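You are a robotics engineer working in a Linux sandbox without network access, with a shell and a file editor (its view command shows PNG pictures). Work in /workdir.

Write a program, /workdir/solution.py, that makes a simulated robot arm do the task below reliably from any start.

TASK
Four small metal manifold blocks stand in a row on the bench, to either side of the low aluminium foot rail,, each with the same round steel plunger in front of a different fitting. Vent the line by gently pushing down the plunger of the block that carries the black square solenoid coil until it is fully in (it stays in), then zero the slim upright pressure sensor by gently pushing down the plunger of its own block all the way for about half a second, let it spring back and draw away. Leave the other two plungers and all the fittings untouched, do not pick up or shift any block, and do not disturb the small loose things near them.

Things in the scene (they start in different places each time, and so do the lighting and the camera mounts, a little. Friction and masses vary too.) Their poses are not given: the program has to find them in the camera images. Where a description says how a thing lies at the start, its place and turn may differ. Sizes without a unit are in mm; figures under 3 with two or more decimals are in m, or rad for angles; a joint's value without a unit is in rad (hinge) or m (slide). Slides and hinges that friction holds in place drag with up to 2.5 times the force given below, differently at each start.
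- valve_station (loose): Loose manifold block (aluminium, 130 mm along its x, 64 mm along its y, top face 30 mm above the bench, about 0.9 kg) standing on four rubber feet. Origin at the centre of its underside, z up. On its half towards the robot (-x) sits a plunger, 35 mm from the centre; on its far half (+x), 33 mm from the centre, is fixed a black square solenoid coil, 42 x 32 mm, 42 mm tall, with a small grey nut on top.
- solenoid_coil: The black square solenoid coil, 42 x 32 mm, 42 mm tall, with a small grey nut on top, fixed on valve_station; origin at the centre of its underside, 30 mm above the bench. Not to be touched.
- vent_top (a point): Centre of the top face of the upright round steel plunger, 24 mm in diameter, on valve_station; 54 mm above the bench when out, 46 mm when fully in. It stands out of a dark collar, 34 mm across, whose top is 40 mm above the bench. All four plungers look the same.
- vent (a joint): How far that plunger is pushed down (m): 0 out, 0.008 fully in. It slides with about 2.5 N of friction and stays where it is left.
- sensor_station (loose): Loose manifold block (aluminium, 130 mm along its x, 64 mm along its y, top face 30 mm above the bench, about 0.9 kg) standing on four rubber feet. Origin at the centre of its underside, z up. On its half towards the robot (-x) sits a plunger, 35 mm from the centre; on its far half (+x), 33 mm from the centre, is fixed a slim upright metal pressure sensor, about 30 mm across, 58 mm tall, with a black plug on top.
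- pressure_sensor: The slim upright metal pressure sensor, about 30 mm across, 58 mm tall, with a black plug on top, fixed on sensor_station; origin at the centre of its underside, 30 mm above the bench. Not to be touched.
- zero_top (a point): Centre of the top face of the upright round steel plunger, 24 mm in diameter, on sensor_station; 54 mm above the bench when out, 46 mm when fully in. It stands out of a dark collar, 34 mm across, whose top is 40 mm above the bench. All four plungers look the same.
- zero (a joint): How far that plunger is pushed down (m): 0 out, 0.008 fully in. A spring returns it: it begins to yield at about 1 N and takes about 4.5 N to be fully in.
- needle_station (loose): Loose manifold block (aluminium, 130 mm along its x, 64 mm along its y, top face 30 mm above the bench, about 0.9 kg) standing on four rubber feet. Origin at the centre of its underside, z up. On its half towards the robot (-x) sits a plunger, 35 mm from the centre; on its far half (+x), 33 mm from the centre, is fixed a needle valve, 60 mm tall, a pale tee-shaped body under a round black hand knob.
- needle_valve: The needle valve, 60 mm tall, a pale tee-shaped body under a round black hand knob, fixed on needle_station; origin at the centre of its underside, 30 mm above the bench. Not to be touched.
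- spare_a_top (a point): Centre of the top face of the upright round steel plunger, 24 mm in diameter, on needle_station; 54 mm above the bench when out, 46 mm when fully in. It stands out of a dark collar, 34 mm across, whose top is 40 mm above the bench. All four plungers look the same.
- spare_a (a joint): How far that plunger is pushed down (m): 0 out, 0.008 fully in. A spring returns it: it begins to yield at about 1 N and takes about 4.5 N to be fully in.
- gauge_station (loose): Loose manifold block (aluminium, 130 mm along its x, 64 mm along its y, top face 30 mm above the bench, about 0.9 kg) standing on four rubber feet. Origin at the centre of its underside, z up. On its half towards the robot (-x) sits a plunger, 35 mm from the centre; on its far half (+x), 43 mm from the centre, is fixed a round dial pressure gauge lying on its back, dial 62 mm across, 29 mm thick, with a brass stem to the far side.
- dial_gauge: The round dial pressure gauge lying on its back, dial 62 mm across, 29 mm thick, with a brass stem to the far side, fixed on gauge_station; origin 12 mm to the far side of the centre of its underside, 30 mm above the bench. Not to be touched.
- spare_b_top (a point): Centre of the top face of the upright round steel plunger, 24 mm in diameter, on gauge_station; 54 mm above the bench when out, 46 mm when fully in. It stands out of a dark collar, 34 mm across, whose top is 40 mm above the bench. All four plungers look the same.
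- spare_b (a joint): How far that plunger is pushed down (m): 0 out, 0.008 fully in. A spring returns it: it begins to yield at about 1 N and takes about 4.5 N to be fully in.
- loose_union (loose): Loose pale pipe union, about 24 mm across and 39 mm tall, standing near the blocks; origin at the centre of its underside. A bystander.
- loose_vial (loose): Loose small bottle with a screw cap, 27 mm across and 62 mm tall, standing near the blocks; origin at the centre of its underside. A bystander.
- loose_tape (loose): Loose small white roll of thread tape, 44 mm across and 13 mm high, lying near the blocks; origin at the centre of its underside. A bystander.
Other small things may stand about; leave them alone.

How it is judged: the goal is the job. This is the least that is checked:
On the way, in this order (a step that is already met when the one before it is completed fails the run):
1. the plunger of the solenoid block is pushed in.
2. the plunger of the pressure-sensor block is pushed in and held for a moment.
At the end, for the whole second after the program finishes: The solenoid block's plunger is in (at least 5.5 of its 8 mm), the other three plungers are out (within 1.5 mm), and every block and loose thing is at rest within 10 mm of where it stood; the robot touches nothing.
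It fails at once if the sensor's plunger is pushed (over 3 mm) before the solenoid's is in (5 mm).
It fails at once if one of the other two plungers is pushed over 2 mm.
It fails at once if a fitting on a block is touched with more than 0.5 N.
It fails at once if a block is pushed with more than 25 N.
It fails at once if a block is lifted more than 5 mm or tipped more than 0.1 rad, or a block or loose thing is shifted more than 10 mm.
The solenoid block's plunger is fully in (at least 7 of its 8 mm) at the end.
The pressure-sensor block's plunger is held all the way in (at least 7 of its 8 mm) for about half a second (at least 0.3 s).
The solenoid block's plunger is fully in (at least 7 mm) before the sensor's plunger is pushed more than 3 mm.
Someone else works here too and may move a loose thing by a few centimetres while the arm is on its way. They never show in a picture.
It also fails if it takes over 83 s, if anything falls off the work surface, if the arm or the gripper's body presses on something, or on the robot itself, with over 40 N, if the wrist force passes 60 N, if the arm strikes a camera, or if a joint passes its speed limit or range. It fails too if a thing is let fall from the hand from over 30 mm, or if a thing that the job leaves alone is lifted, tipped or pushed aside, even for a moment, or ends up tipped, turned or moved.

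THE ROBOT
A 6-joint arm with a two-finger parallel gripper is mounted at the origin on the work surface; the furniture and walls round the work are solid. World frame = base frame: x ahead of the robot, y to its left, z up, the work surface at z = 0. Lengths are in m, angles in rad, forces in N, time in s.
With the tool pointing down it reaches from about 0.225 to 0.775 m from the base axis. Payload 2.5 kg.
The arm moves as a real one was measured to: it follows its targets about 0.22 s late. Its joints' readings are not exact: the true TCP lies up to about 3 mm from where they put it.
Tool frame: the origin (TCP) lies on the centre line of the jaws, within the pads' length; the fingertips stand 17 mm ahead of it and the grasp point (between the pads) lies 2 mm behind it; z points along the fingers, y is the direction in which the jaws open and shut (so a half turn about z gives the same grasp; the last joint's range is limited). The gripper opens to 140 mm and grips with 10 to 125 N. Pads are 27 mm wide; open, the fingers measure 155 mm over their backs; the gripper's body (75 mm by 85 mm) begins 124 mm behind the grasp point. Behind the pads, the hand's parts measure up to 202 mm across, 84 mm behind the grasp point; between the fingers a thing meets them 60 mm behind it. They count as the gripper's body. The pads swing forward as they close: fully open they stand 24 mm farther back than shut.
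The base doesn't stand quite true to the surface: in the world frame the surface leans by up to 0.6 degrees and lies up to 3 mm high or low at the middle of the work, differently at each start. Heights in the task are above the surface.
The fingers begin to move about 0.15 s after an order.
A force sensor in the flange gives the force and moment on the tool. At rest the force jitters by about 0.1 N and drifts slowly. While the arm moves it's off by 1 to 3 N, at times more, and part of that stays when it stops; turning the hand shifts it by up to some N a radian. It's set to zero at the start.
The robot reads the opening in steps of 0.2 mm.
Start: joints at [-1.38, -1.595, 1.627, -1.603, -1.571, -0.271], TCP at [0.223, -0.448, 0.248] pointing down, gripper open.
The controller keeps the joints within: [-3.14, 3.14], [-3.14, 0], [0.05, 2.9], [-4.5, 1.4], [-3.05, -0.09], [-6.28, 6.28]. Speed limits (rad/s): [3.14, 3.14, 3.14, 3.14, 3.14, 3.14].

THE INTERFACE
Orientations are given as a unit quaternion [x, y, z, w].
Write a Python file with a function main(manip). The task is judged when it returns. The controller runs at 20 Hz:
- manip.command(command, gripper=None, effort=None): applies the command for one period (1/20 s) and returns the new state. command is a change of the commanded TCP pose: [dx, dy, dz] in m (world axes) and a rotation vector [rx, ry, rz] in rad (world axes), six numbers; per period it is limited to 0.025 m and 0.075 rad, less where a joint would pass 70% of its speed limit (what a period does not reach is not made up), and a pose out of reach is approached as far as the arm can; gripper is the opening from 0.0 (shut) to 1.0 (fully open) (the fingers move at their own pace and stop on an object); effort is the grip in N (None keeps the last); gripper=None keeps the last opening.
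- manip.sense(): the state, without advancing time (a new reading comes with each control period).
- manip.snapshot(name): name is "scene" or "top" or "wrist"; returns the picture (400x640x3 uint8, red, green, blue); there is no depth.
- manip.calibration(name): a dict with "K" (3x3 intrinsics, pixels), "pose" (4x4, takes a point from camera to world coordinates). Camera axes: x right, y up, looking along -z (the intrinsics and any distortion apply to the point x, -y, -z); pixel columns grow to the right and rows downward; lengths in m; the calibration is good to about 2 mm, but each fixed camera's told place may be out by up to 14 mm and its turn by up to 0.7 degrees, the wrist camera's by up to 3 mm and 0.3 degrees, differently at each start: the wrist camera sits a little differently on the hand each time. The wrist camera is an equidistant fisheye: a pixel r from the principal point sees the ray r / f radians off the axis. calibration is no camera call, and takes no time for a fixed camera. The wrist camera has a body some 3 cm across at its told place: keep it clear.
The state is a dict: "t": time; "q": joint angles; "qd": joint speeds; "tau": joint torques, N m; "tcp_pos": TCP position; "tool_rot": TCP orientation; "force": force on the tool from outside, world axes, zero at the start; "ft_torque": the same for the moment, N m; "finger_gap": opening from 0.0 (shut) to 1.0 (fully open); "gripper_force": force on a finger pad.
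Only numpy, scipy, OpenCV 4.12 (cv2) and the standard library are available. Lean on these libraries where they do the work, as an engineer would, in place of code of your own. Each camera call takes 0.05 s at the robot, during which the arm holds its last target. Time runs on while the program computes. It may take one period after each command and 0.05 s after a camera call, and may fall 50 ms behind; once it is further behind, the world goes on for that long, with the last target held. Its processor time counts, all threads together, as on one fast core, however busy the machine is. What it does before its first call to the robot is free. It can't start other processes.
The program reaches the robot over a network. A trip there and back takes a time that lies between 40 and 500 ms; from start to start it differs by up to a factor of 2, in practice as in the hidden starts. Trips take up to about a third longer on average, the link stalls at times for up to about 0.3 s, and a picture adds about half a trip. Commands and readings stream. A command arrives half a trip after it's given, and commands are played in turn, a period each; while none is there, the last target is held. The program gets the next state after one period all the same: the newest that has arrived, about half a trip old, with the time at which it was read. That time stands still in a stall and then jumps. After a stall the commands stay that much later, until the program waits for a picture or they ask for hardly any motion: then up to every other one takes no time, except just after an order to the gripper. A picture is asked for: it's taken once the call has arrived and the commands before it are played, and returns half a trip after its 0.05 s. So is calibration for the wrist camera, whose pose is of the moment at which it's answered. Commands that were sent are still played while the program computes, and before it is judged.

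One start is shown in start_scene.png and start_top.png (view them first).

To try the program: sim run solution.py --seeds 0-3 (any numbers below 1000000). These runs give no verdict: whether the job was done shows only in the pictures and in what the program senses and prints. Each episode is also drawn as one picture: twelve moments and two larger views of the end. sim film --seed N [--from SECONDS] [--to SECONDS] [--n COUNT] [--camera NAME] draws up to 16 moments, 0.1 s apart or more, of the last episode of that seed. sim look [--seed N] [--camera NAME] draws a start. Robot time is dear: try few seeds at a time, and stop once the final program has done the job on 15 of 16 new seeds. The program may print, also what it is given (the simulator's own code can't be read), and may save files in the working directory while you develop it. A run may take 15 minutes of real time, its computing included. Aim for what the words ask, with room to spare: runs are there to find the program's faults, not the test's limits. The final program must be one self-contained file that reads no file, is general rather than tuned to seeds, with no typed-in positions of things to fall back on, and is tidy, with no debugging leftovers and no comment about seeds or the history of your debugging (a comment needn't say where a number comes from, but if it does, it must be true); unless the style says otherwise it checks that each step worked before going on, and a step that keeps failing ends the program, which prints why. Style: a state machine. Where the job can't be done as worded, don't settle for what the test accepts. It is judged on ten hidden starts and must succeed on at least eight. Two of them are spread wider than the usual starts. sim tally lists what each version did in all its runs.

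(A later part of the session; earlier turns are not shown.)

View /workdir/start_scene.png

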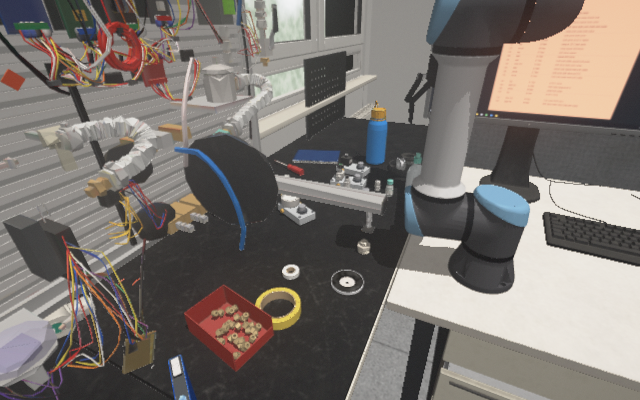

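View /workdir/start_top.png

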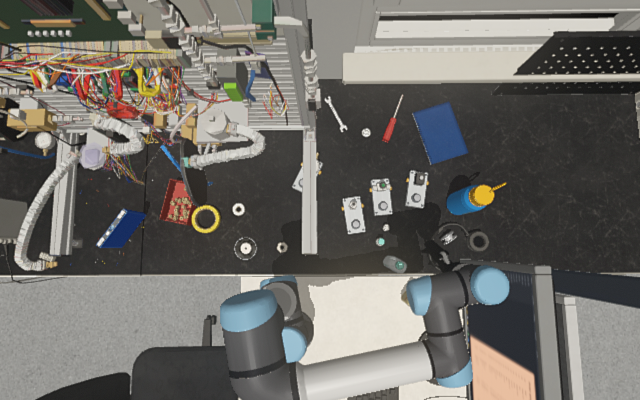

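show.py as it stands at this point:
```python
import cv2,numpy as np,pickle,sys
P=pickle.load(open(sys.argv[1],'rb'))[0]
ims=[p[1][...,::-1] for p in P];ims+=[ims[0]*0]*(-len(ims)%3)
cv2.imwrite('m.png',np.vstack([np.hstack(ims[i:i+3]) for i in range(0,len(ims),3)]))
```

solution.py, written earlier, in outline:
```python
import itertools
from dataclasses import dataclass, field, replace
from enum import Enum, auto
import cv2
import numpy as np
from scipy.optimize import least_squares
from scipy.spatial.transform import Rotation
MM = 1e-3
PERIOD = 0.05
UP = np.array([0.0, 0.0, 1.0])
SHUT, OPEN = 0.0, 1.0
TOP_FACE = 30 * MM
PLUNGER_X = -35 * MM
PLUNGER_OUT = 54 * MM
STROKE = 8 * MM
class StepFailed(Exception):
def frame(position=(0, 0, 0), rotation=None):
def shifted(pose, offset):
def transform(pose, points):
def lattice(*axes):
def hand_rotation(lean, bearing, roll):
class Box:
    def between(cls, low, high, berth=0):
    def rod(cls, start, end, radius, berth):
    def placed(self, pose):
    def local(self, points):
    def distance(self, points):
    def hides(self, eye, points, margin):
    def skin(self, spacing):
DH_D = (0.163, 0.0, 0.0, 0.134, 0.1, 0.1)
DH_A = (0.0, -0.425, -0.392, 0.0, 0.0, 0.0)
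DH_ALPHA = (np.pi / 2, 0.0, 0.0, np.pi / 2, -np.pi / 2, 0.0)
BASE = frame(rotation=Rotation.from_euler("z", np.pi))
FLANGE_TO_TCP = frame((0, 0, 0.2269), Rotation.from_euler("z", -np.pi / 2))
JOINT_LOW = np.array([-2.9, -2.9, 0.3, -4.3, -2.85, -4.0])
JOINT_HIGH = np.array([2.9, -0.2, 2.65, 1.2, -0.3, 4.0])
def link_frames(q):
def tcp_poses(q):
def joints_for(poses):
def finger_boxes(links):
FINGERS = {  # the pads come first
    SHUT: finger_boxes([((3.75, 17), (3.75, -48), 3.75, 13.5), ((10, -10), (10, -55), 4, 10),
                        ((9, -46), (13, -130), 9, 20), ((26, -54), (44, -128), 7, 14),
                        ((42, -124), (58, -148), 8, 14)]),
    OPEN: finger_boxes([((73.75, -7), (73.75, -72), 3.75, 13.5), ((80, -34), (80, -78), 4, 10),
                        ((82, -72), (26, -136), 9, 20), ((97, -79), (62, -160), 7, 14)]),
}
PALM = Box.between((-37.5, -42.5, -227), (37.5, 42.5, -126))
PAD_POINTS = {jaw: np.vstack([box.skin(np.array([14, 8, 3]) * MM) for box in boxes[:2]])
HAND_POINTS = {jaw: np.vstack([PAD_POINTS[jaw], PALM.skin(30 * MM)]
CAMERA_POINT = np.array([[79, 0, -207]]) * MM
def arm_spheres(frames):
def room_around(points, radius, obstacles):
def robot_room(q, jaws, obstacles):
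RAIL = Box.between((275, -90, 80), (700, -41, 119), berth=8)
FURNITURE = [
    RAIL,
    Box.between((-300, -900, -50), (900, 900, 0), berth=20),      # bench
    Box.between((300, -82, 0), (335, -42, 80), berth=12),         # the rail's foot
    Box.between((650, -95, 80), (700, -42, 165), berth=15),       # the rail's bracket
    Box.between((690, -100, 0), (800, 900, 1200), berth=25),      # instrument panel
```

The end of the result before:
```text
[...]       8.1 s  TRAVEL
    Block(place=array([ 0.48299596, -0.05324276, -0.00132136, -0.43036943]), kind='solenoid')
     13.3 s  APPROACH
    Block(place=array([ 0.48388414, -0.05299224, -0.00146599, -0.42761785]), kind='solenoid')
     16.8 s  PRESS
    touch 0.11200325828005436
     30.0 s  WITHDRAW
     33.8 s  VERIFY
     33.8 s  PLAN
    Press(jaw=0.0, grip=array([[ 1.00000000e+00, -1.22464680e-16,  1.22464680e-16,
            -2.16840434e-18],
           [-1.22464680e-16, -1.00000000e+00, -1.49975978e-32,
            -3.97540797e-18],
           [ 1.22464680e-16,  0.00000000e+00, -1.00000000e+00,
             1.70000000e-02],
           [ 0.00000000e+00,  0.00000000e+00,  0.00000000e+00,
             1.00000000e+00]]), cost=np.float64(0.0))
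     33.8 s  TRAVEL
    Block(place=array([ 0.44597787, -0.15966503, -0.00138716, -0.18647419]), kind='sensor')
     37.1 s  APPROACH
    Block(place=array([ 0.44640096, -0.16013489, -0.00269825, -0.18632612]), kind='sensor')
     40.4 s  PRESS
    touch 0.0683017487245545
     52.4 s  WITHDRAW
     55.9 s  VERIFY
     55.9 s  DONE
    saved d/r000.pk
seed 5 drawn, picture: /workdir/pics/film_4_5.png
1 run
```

```bash
cd /workdir; python3 show.py d/r000.pk; python3 -c "
import pickle,numpy as np
np.set_printoptions(precision=2,suppress=True)
P,L=pickle.load(open('d/r000.pk','rb'))
for a,b,z0 in((17,30.5,.1120),(40.6,53,.0683)):
  for s,p in [l for l in L if a<l[0]['t']<b][::3]: print('%.2f %.2f %.2f'%(s['t'],(z0-p[2])*1e3,(z0-s['tcp_pos'][2])*1e3),s['force'],round(s['finger_gap'],3),round(s['gripper_force'],1))
  print()
"
```

View /workdir/m.png

View /workdir/pics/film_4_5.png

```text
17.05 -4.02 -4.15 [-4.57 -0.1  -3.38] 1.0 0.0
17.18 -4.00 -4.14 [-4.69  0.1  -3.26] 1.0 0.0
17.34 -4.00 -4.14 [-4.61  0.17 -3.19] 1.0 0.0
17.49 -3.87 -4.14 [-4.76 -0.04 -3.32] 1.0 0.0
17.63 -3.68 -4.11 [-4.89  0.   -3.39] 1.0 0.0
17.79 -3.48 -4.04 [-4.97  0.21 -3.54] 1.0 0.0
17.93 -3.29 -4.01 [-4.83 -0.33 -3.8 ] 1.0 0.0
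18.10 -3.09 -3.98 [-4.86  0.14 -3.71] 1.0 0.0
18.23 -2.90 -3.88 [-4.89 -0.11 -3.59] 1.0 0.0
18.40 -2.70 -3.68 [-5.07  0.06 -3.53] 1.0 0.0
18.55 -2.51 -3.49 [-4.78  0.26 -3.67] 1.0 0.0
18.69 -2.31 -3.31 [-5.01  0.18 -3.56] 1.0 0.0
18.85 -2.12 -3.10 [-5.02  0.06 -3.42] 1.0 0.0
19.00 -1.92 -2.91 [-5.01 -0.12 -3.32] 1.0 0.0
19.14 -1.73 -2.73 [-5.03 -0.02 -3.24] 1.0 0.0
19.30 -1.53 -2.52 [-5.07  0.13 -3.2 ] 1.0 0.0
19.43 -1.34 -2.34 [-5.02  0.07 -3.04] 1.0 0.0
19.59 -1.14 -2.14 [-4.68  0.08 -2.79] 1.0 0.0
19.73 -0.95 -1.96 [-4.75  0.06 -2.56] 1.0 0.0
19.89 -0.75 -1.75 [-4.73 -0.03 -2.96] 1.0 0.0
20.04 -0.56 -1.65 [-5.42  0.36 -1.33] 1.0 0.8
20.20 -0.36 -1.53 [-6.33  0.99 -0.11] 1.0 1.3
20.35 -0.17 -1.34 [-6.26  0.81 -0.3 ] 1.0 1.3
20.50 0.03 -1.14 [-6.12  0.83 -0.41] 1.0 1.3
20.64 0.22 -0.96 [-6.07  0.69 -0.35] 1.0 1.3
20.78 0.42 -0.77 [-6.26  0.63 -0.37] 1.0 1.3
20.92 0.61 -0.60 [-6.19  0.87 -0.23] 1.0 1.3
21.10 0.81 -0.36 [-6.23  0.69  0.03] 1.0 1.3
21.24 1.00 -0.18 [-5.73  0.65  0.01] 1.0 1.3
21.39 1.20 0.02 [-5.68  0.73 -0.01] 1.0 1.3
21.50 1.39 0.16 [-5.88  0.91  0.04] 1.0 1.3
21.68 1.59 0.39 [-5.88  0.8   0.01] 1.0 1.3
21.81 1.78 0.57 [-5.96  0.98 -0.18] 1.0 1.3
21.98 1.98 0.82 [-5.66  0.8  -0.53] 1.0 1.3
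22.12 2.17 1.00 [-5.99  0.91 -0.58] 1.0 1.3
22.28 2.37 1.20 [-5.75  1.37 -0.47] 1.0 1.3
22.43 2.56 1.39 [-5.91  1.31 -0.05] 1.0 1.3
22.60 2.76 1.60 [-5.99  1.2  -0.01] 1.0 1.3
22.74 2.95 1.78 [-6.14  1.3  -0.5 ] 1.0 1.3
22.90 3.15 2.01 [-6.08  1.15 -0.37] 1.0 1.3
23.04 3.34 2.20 [-5.94  1.35 -0.62] 1.0 1.3
23.20 3.54 2.41 [-6.29  1.09 -0.64] 1.0 1.3
23.33 3.73 2.57 [-6.24  1.38 -0.3 ] 1.0 1.3
23.45 3.93 2.73 [-6.15  1.24 -0.52] 1.0 1.3
23.65 4.12 2.98 [-6.42  0.96 -0.53] 1.0 1.3
23.80 4.32 3.16 [-6.22  0.88 -0.47] 1.0 1.3
23.95 4.51 3.37 [-6.6   0.89 -0.42] 1.0 1.3
24.10 4.71 3.57 [-6.54  0.71 -0.68] 1.0 1.3
24.25 4.90 3.75 [-6.41  0.94 -0.54] 1.0 1.3
24.40 5.10 3.94 [-6.67  1.08 -0.77] 1.0 1.3
24.50 5.29 4.07 [-6.71  1.04 -0.65] 1.0 1.3
24.70 5.49 4.33 [-6.61  0.91 -0.77] 1.0 1.3
24.85 5.68 4.53 [-6.13  0.68 -0.88] 1.0 1.3
24.99 5.88 4.71 [-6.34  0.75 -0.88] 1.0 1.3
25.12 6.07 4.88 [-6.1   0.75 -0.63] 1.0 1.3
25.30 6.27 5.11 [-6.18  0.72 -0.8 ] 1.0 1.3
25.44 6.46 5.29 [-6.29  1.01 -0.9 ] 1.0 1.3
25.59 6.66 5.49 [-6.67  0.9  -0.74] 1.0 1.3
25.75 6.85 5.70 [-6.53  1.24 -0.75] 1.0 1.3
25.89 7.05 5.88 [-6.54  1.08 -0.61] 1.0 1.3
26.05 7.24 6.09 [-6.37  1.05 -0.85] 1.0 1.3
26.18 7.44 6.26 [-6.27  1.14 -0.62] 1.0 1.3
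26.33 7.63 6.46 [-6.23  1.13 -0.57] 1.0 1.5
26.50 7.83 6.54 [-7.44  2.51  2.05] 1.0 2.6
26.64 8.02 6.60 [-8.88  3.43  3.77] 1.0 3.6
26.77 8.22 6.66 [-10.13   4.18   5.94] 1.0 4.6
26.93 8.22 6.72 [-11.45   5.33   8.36] 1.0 5.7
27.10 8.22 6.79 [-13.02   6.    10.66] 1.0 6.9
27.25 8.22 6.84 [-14.5    7.15  12.63] 1.0 8.0
27.39 8.22 6.90 [-15.72   8.27  14.76] 1.0 9.0
27.54 8.22 6.93 [-16.55   9.04  16.34] 1.0 9.8
27.70 8.22 6.95 [-17.26   9.09  16.7 ] 1.0 10.0
27.85 8.22 6.95 [-17.07   9.11  17.03] 1.0 10.1
27.99 8.22 6.95 [-17.02   9.03  16.76] 1.0 10.1
28.12 7.92 6.95 [-17.33   9.32  16.94] 1.0 10.1
28.29 7.62 6.95 [-17.06   8.99  16.79] 1.0 10.1
28.45 7.32 6.95 [-16.98   9.24  16.97] 1.0 10.1
28.59 7.02 6.95 [-17.14   9.27  16.88] 1.0 10.1
28.75 6.72 6.91 [-16.15   8.6   15.47] 1.0 9.3
28.88 6.42 6.87 [-14.8    7.64  13.33] 1.0 8.2
29.00 6.12 6.81 [-13.51   6.22  10.33] 1.0 6.9
29.20 5.82 6.68 [-10.52   4.08   6.24] 1.0 4.8
29.35 5.52 6.60 [-8.94  2.88  3.02] 1.0 3.2
29.47 5.22 6.51 [-7.25  1.83  0.16] 1.0 2.0
29.61 4.92 6.40 [-6.02  0.51 -2.13] 1.0 0.6
29.80 4.62 6.14 [-5.5  -0.21 -3.39] 1.0 0.0
29.93 4.32 5.89 [-5.25 -0.74 -3.23] 1.0 0.0
30.09 3.75 5.56 [-5.23  0.09 -3.1 ] 1.0 0.0
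30.25 1.56 5.25 [-4.89 -0.37 -3.47] 1.0 0.0
30.39 -1.35 4.97 [-4.88  0.25 -3.31] 1.0 0.0

40.63 -4.33 -5.31 [-2.27 -3.44  0.53] 0.0 0.0
40.79 -4.00 -5.31 [-2.57 -3.41  0.69] 0.0 0.0
40.93 -4.00 -5.31 [-2.27 -3.45  0.78] 0.0 0.0
41.08 -3.94 -5.29 [-2.44 -3.11  0.88] 0.0 0.0
41.24 -3.74 -4.94 [-2.16 -3.26  0.78] 0.0 0.0
41.38 -3.55 -4.41 [-2.1  -3.54  0.76] 0.0 0.0
41.54 -3.35 -4.11 [-2.11 -3.21  0.63] 0.0 0.0
41.68 -3.16 -4.03 [-1.92 -2.99  0.48] 0.0 0.0
41.84 -2.96 -3.89 [-2.13 -3.15  0.8 ] 0.0 0.0
41.98 -2.77 -3.75 [-2.35 -2.77  0.72] 0.0 0.0
42.14 -2.57 -3.56 [-2.36 -3.11  0.65] 0.0 0.0
42.29 -2.38 -3.36 [-2.47 -3.1   0.6 ] 0.0 0.0
42.41 -2.18 -3.18 [-2.3  -3.29  0.36] 0.0 0.0
42.59 -1.99 -2.94 [-2.65 -3.24  0.78] 0.0 0.2
42.71 -1.79 -2.81 [-2.9  -3.32  1.57] 0.0 0.4
42.87 -1.60 -2.62 [-2.91 -3.06  1.25] 0.0 0.5
43.03 -1.40 -2.42 [-2.64 -3.09  1.5 ] 0.0 0.5
43.18 -1.21 -2.24 [-2.9  -3.09  1.3 ] 0.0 0.5
43.34 -1.01 -2.04 [-2.69 -3.07  1.18] 0.0 0.6
43.48 -0.82 -1.87 [-2.99 -3.    1.44] 0.0 0.6
43.64 -0.62 -1.63 [-3.05 -2.82  1.51] 0.0 0.7
43.76 -0.43 -1.49 [-3.22 -2.9   1.75] 0.0 0.7
43.90 -0.23 -1.32 [-3.11 -2.89  1.71] 0.0 0.7
44.09 -0.04 -1.08 [-2.96 -3.15  1.82] 0.0 0.8
44.24 0.16 -0.88 [-3.05 -3.29  1.9 ] 0.0 0.8
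44.38 0.35 -0.71 [-3.09 -3.16  1.94] 0.0 0.9
44.53 0.55 -0.51 [-2.91 -3.37  2.1 ] 0.0 0.9
44.69 0.74 -0.31 [-2.97 -3.07  2.14] 0.0 1.0
44.84 0.94 -0.12 [-2.81 -3.11  2.48] 0.0 1.0
44.99 1.13 0.07 [-3.13 -2.79  2.34] 0.0 1.1
45.14 1.33 0.26 [-3.14 -2.92  2.72] 0.0 1.1
45.26 1.52 0.41 [-3.2  -3.    2.66] 0.0 1.1
45.44 1.72 0.65 [-3.23 -2.97  2.39] 0.0 1.2
45.59 1.91 0.84 [-3.19 -2.76  2.68] 0.0 1.2
45.73 2.11 1.02 [-3.   -2.77  2.79] 0.0 1.3
45.89 2.30 1.22 [-3.03 -2.69  3.13] 0.0 1.3
46.03 2.50 1.40 [-3.46 -2.78  3.15] 0.0 1.4
46.17 2.69 1.58 [-3.25 -2.55  3.2 ] 0.0 1.4
46.32 2.89 1.77 [-3.44 -2.92  3.53] 0.0 1.4
46.49 3.08 1.99 [-3.61 -2.88  3.23] 0.0 1.5
46.63 3.28 2.18 [-3.36 -2.76  3.27] 0.0 1.5
46.79 3.47 2.37 [-3.55 -2.83  3.3 ] 0.0 1.6
46.94 3.67 2.57 [-3.21 -2.4   3.69] 0.0 1.6
47.09 3.86 2.76 [-3.38 -2.78  3.59] 0.0 1.7
47.23 4.06 2.93 [-3.37 -2.52  3.57] 0.0 1.7
47.37 4.25 3.11 [-3.36 -2.3   3.74] 0.0 1.7
47.54 4.45 3.33 [-3.19 -1.82  4.13] 0.0 1.8
47.68 4.64 3.53 [-3.4  -1.87  4.01] 0.0 1.8
47.83 4.84 3.71 [-3.53 -2.07  4.32] 0.0 1.9
47.98 5.03 3.90 [-3.71 -1.69  4.28] 0.0 1.9
48.14 5.23 4.11 [-3.57 -1.88  4.34] 0.0 2.0
48.28 5.42 4.29 [-3.47 -1.68  4.38] 0.0 2.0
48.44 5.62 4.49 [-3.65 -2.24  4.77] 0.0 2.0
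48.59 5.81 4.69 [-3.78 -2.37  4.73] 0.0 2.1
48.74 6.01 4.87 [-3.79 -2.04  4.92] 0.0 2.1
48.87 6.20 5.04 [-4.03 -2.28  4.63] 0.0 2.2
49.03 6.40 5.22 [-4.51 -1.9   6.6 ] 0.0 3.0
49.18 6.59 5.32 [-5.65 -1.18  9.22] 0.0 4.4
49.29 6.66 5.38 [-6.33 -0.73 11.12] 0.0 5.4
49.47 6.66 5.50 [-7.6   0.01 14.64] 0.0 7.1
49.64 6.66 5.60 [-9.16  0.84 17.86] 0.0 8.8
49.79 6.66 5.69 [-10.2    1.23  21.2 ] 0.0 10.2
49.93 6.66 5.77 [-11.03   1.68  23.68] 0.0 11.4
50.09 6.66 5.79 [-11.52   1.81  24.24] 0.0 11.8
50.19 6.66 5.81 [-11.55   2.12  24.42] 0.0 11.9
50.38 6.66 5.81 [-11.75   2.02  24.94] 0.0 12.0
50.54 6.46 5.80 [-11.75   2.17  24.64] 0.0 12.0
50.68 6.16 5.81 [-11.65   2.12  24.63] 0.0 12.0
50.84 5.86 5.80 [-11.58   2.07  24.51] 0.0 12.0
50.98 5.56 5.80 [-11.75   1.87  24.72] 0.0 12.0
51.12 5.26 5.79 [-11.59   1.56  24.03] 0.0 11.7
51.24 4.96 5.71 [-10.88   1.49  21.95] 0.0 10.6
51.39 4.66 5.59 [-9.3   0.64 17.77] 0.0 8.6
51.58 4.36 5.41 [-7.19 -0.33 12.27] 0.0 5.9
51.73 4.06 5.28 [-5.44 -1.38  8.05] 0.0 3.9
51.89 3.76 5.10 [-4.23 -2.15  4.7 ] 0.0 2.2
52.02 3.46 4.85 [-4.01 -1.96  4.43] 0.0 2.1
52.19 3.16 4.53 [-4.16 -2.28  4.15] 0.0 2.0
52.34 2.86 4.24 [-3.83 -2.48  3.94] 0.0 2.0
52.49 2.52 3.95 [-4.04 -2.8   4.  ] 0.0 1.9
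52.62 0.71 3.70 [-4.2  -2.63  3.34] 0.0 1.9
52.78 -2.06 3.37 [-3.89 -2.69  3.62] 0.0 1.8
52.94 -3.87 3.06 [-3.95 -2.88  3.37] 0.0 1.7
```

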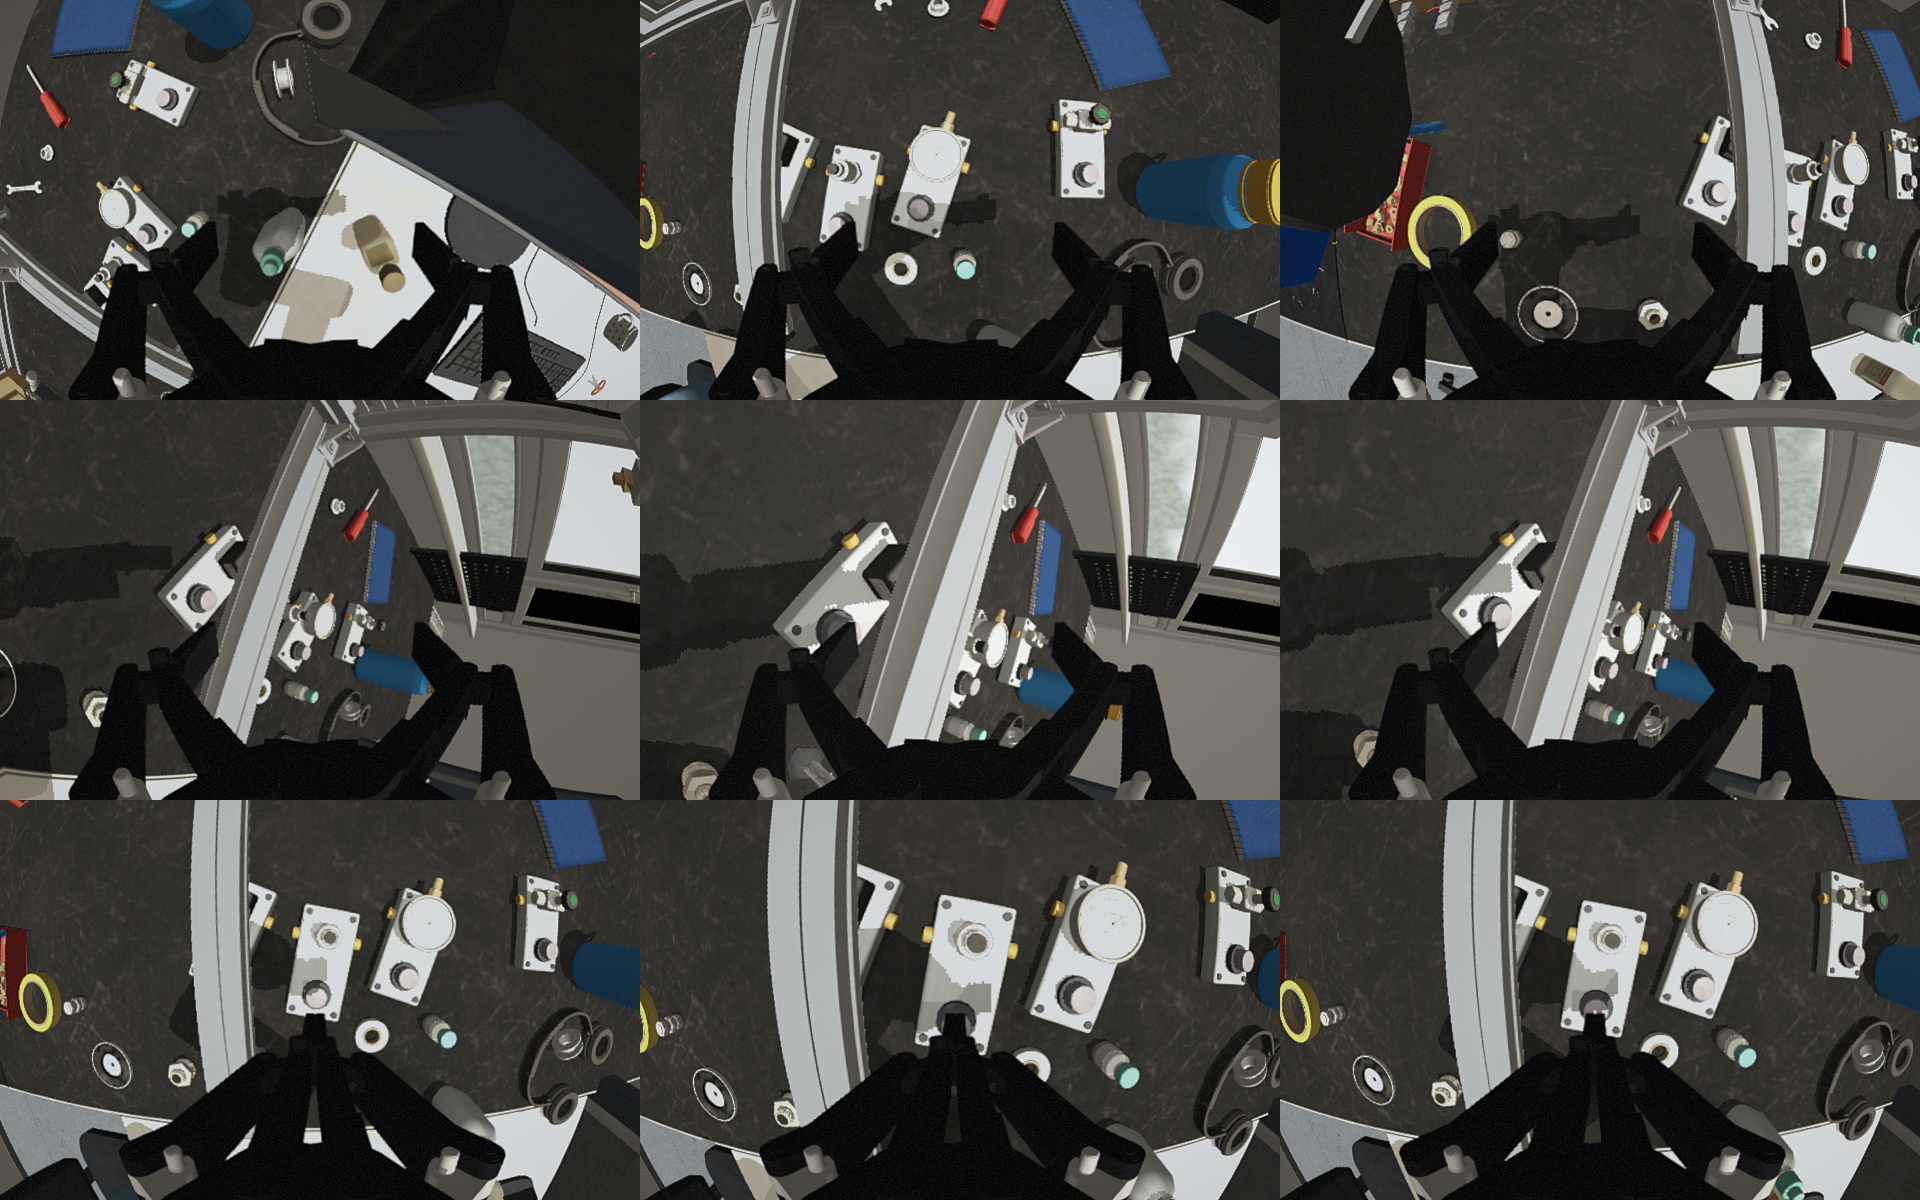

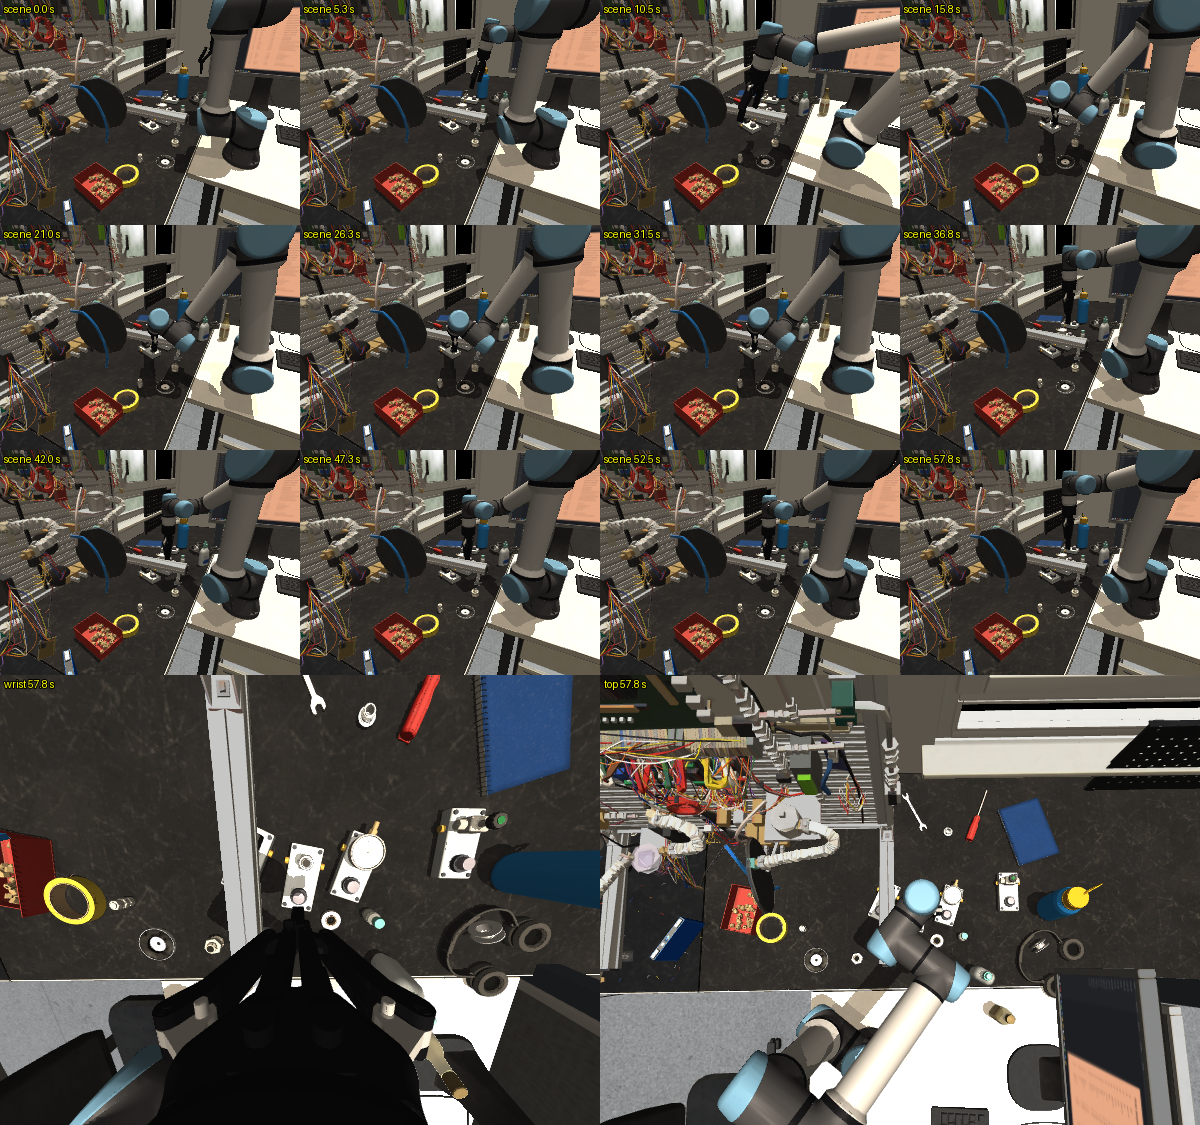

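```bash
cd /workdir; cat > off.py <<'E'
from solution import *
import solution,pickle,time
np.set_printoptions(precision=2,suppress=True,linewidth=190)
ps=lambda s:frame(s['tcp_pos'],Rotation.from_quat(s['tool_rot']))
def load(f):
    P,L=pickle.load(open(f,'rb'))
    c=Camera(P[0][2]['K'],np.linalg.inv(ps(P[0][3]))@P[0][2]['pose'])
    V=[View(p[1],c,ps(p[3]),float(round(p[3]['finger_gap']))) for p in P]
    calibrate_mount(c,V[:3]);return V,L
E
cat > t9.py <<'E'
from off import *
V,L=load('d/r000.pk')
print([round(l[0]['gripper_force'],3) for l in L[::12]])
B=identify(find_blocks(V[1:3]),V[1:3],['solenoid','sensor'])
for k,b in B.items(): print(k,{a:round(float(v),2) for a,v in fitting_evidence(b,V[1:3]).items()})
out=[]
for k,vs in (('sensor',[V[6]]),('sensor',[V[7]]),('gauge',[V[7]]),('solenoid',[V[4]]),('gauge',V[1:3]),('sensor',V[1:3])):
    b,sh,n=refine_block(B[k],vs,[]);v=vs[0]
    vis=v.sees(transform(b.pose,BLOCK_OUTLINE.mean(1)),b.raised_parts())
    m,nn=middles_and_normals(v.project(transform(b.pose,BLOCK_OUTLINE)));f,cl=find_edges(v.grey,m,nn,2);r=np.vecdot(f-m,nn);r[~(cl&vis)]=np.nan
    print(k,b.place*1e3,sh,n,np.array([np.nanmedian(x) for x in np.split(r,[30,44,74,88,98,108,118])]))
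    c=m.mean(0).astype(int)-[75,90];c=np.maximum(c,0)
    im=cv2.resize(v.colour[c[1]:c[1]+180,c[0]:c[0]+150,::-1].astype('u1'),None,fx=4,fy=4,interpolation=cv2.INTER_CUBIC)
    for a in m[vis]: cv2.circle(im,((a-c+.5)*4).astype(int),1,(0,0,255),-1)
    out.append(im)
cv2.imwrite('m.png',np.vstack([np.hstack(out[:3]),np.hstack(out[3:])]))
print([(b.pose[:2,3],b.half[:2]*2000) for b in find_loose_things(B,V[1:3])])
# rail cross-section edges
for x in (.36,.45,.55,.62):
  for i in (1,2,3,4,6,7):
    v=V[i];side=1 if v.eye[1]>-.065 else -1;yn,yf=(-.041,-.09) if side>0 else (-.09,-.041)
    res=[]
    for (y,z),d in (((yf,.119),(0,-side,0)),((yn,.08),(0,0,-1))):
        t=np.arange(-.008,.008,.00025);X=np.array([x,y,z])+t[:,None]*np.array(d)+np.linspace(-.015,.015,15)[:,None,None]*np.array([1,0,0])
        g=sample(v.grey,v.project(X)).mean(0);k=np.argmin(g[4:]-g[:-4])+2;res.append((np.array([x,y,z])+t[k]*np.array(d))[1:]*1e3)
    print(x,i,v.eye[1:],res)
E
python3 t9.py 2>&1 | grep -v Warn
```

View /workdir/m.png

```text
  print(k,b.place*1e3,sh,n,np.array([np.nanmedian(x) for x in np.split(r,[30,44,74,88,98,108,118])]))
[0.0, 0.0, 0.0, 0.0, 0.0, 0.0, 0.0, 0.0, 0.0, 0.0, 0.0, 0.0, 0.0, 0.0, 0.0, 0.0, 0.0, 0.0, 0.0, 0.0, 0.0, 0.0, 0.433, 1.312, 1.312, 1.312, 1.311, 1.311, 1.311, 1.311, 1.311, 1.311, 1.311, 3.34, 7.612, 10.059, 10.091, 6.904, 1.073, 0.0, 0.0, 0.0, 0.0, 0.0, 0.0, 0.0, 0.0, 0.0, 0.0, 0.0, 0.0, 0.0, 0.0, 0.0, 0.0, 0.393, 0.553, 0.724, 0.896, 1.069, 1.235, 1.406, 1.585, 1.749, 1.93, 2.101, 4.893, 10.641, 11.977, 11.985, 5.422, 2.025, 1.764, 0.962, 0.0, 0.0]
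needle {'solenoid': -1.0, 'sensor': 0.0, 'needle': 1.0, 'gauge': -0.97}
solenoid {'solenoid': 1.0, 'sensor': 0.0, 'needle': 0.0, 'gauge': -0.99}
gauge {'solenoid': -1.0, 'sensor': 0.0, 'needle': -1.0, 'gauge': 0.96}
sensor {'solenoid': -1.0, 'sensor': 0.0, 'needle': -1.0, 'gauge': -0.9}
sensor [ 445.98 -159.67   -1.39 -186.47] 0.864406779661017 118 [ 0.07  0.01  0.08  0.03  0.26 -0.06  0.2  -0.04]
sensor [ 446.41 -160.14   -3.09 -185.87] 0.8333333333333334 84 [0.15 0.07 0.06  nan  nan  nan 0.05 0.16]
gauge [ 466.86 -267.82   -3.76 -316.28] 0.8148148148148148 81 [0.22  nan 0.05 0.09 0.05 0.23  nan  nan]
solenoid [ 483.83  -53.19   -1.87 -426.6 ] 0.7758620689655172 58 [ 0.23  0.21 -0.03 -0.02   nan -0.21   nan -0.69]
gauge [ 466.33 -267.03   -3.22 -315.84] 0.8068965517241379 145 [-0.29   nan  0.03 -0.05 -0.09 -0.03   nan   nan]
sensor [ 445.5  -159.54   -2.26 -183.39] 0.7350427350427351 117 [ 0.06  0.1   0.17   nan   nan   nan -0.02  0.23]
[(array([ 0.29, -0.53]), array([ 7.45, 29.03])), (array([0.28, 0.14]), array([ 8., 10.])), (array([0.29, 0.18]), array([38., 28.])), (array([0.3 , 0.15]), array([14.31,  5.37])), (array([0.32, 0.16]), array([21.25,  6.4 ])), (array([ 0.32, -0.54]), array([4., 4.])), (array([ 0.35, -0.23]), array([46., 44.])), (array([ 0.35, -0.38]), array([25.46, 25.46])), (array([ 0.36, -0.34]), array([28., 34.])), (array([0.38, 0.31]), array([10., 32.])), (array([0.39, 0.23]), array([21.34, 32.98])), (array([0.39, 0.27]), array([28., 20.])), (array([0.43, 0.3 ]), array([49.92, 19.41])), (array([ 0.74, -0.37]), array([27.93, 71.88])), (array([ 0.74, -0.28]), array([31.11, 52.33])), (array([ 0.74, -0.18]), array([10., 12.])), (array([ 0.75, -0.2 ]), array([8., 8.]))]
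0.36 1 [-0.3   0.41] [array([-42.75, 119.  ]), array([-90.,  79.])]
0.36 2 [0.11 0.4 ] [array([-91.5, 119. ]), array([-41.  ,  72.75])]
0.36 3 [0.17 0.34] [array([-94., 119.]), array([-41.  ,  84.75])]
0.36 4 [0.11 0.24] [array([-89.5, 119. ]), array([-41.  ,  72.75])]
0.36 6 [-0.16  0.38] [array([-41.5, 119. ]), array([-90.  ,  81.75])]
0.36 7 [-0.16  0.28] [array([-39.25, 119.  ]), array([-90.  ,  86.25])]
0.45 1 [-0.3   0.41] [array([-41.5, 119. ]), array([-90. ,  85.5])]
0.45 2 [0.11 0.4 ] [array([-91.75, 119.  ]), array([-41. ,  73.5])]
0.45 3 [0.17 0.34] [array([-92., 119.]), array([-41. ,  82.5])]
0.45 4 [0.11 0.24] [array([-93.5, 119. ]), array([-41.,  81.])]
0.45 6 [-0.16  0.38] [array([-41.75, 119.  ]), array([-90.  ,  85.75])]
0.45 7 [-0.16  0.28] [array([-42.25, 119.  ]), array([-90.,  82.])]
0.55 1 [-0.3   0.41] [array([-41.5, 119. ]), array([-90. ,  82.5])]
0.55 2 [0.11 0.4 ] [array([-87.75, 119.  ]), array([-41. ,  87.5])]
0.55 3 [0.17 0.34] [array([-89., 119.]), array([-41. ,  79.5])]
0.55 4 [0.11 0.24] [array([-88.25, 119.  ]), array([-41. ,  78.5])]
0.55 6 [-0.16  0.38] [array([-41.75, 119.  ]), array([-90.  ,  87.25])]
0.55 7 [-0.16  0.28] [array([-42.25, 119.  ]), array([-90.,  85.])]
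0.62 1 [-0.3   0.41] [array([-41.25, 119.  ]), array([-90.  ,  82.25])]
0.62 2 [0.11 0.4 ] [array([-86.5, 119. ]), array([-41. ,  87.5])]
0.62 3 [0.17 0.34] [array([-86.75, 119.  ]), array([-41.  ,  77.25])]
0.62 4 [0.11 0.24] [array([-85.25, 119.  ]), array([-41.  ,  76.25])]
0.62 6 [-0.16  0.38] [array([-41.75, 119.  ]), array([-90. ,  87.5])]
0.62 7 [-0.16  0.28] [array([-36.25, 119.  ]), array([-90.,  73.])]
```

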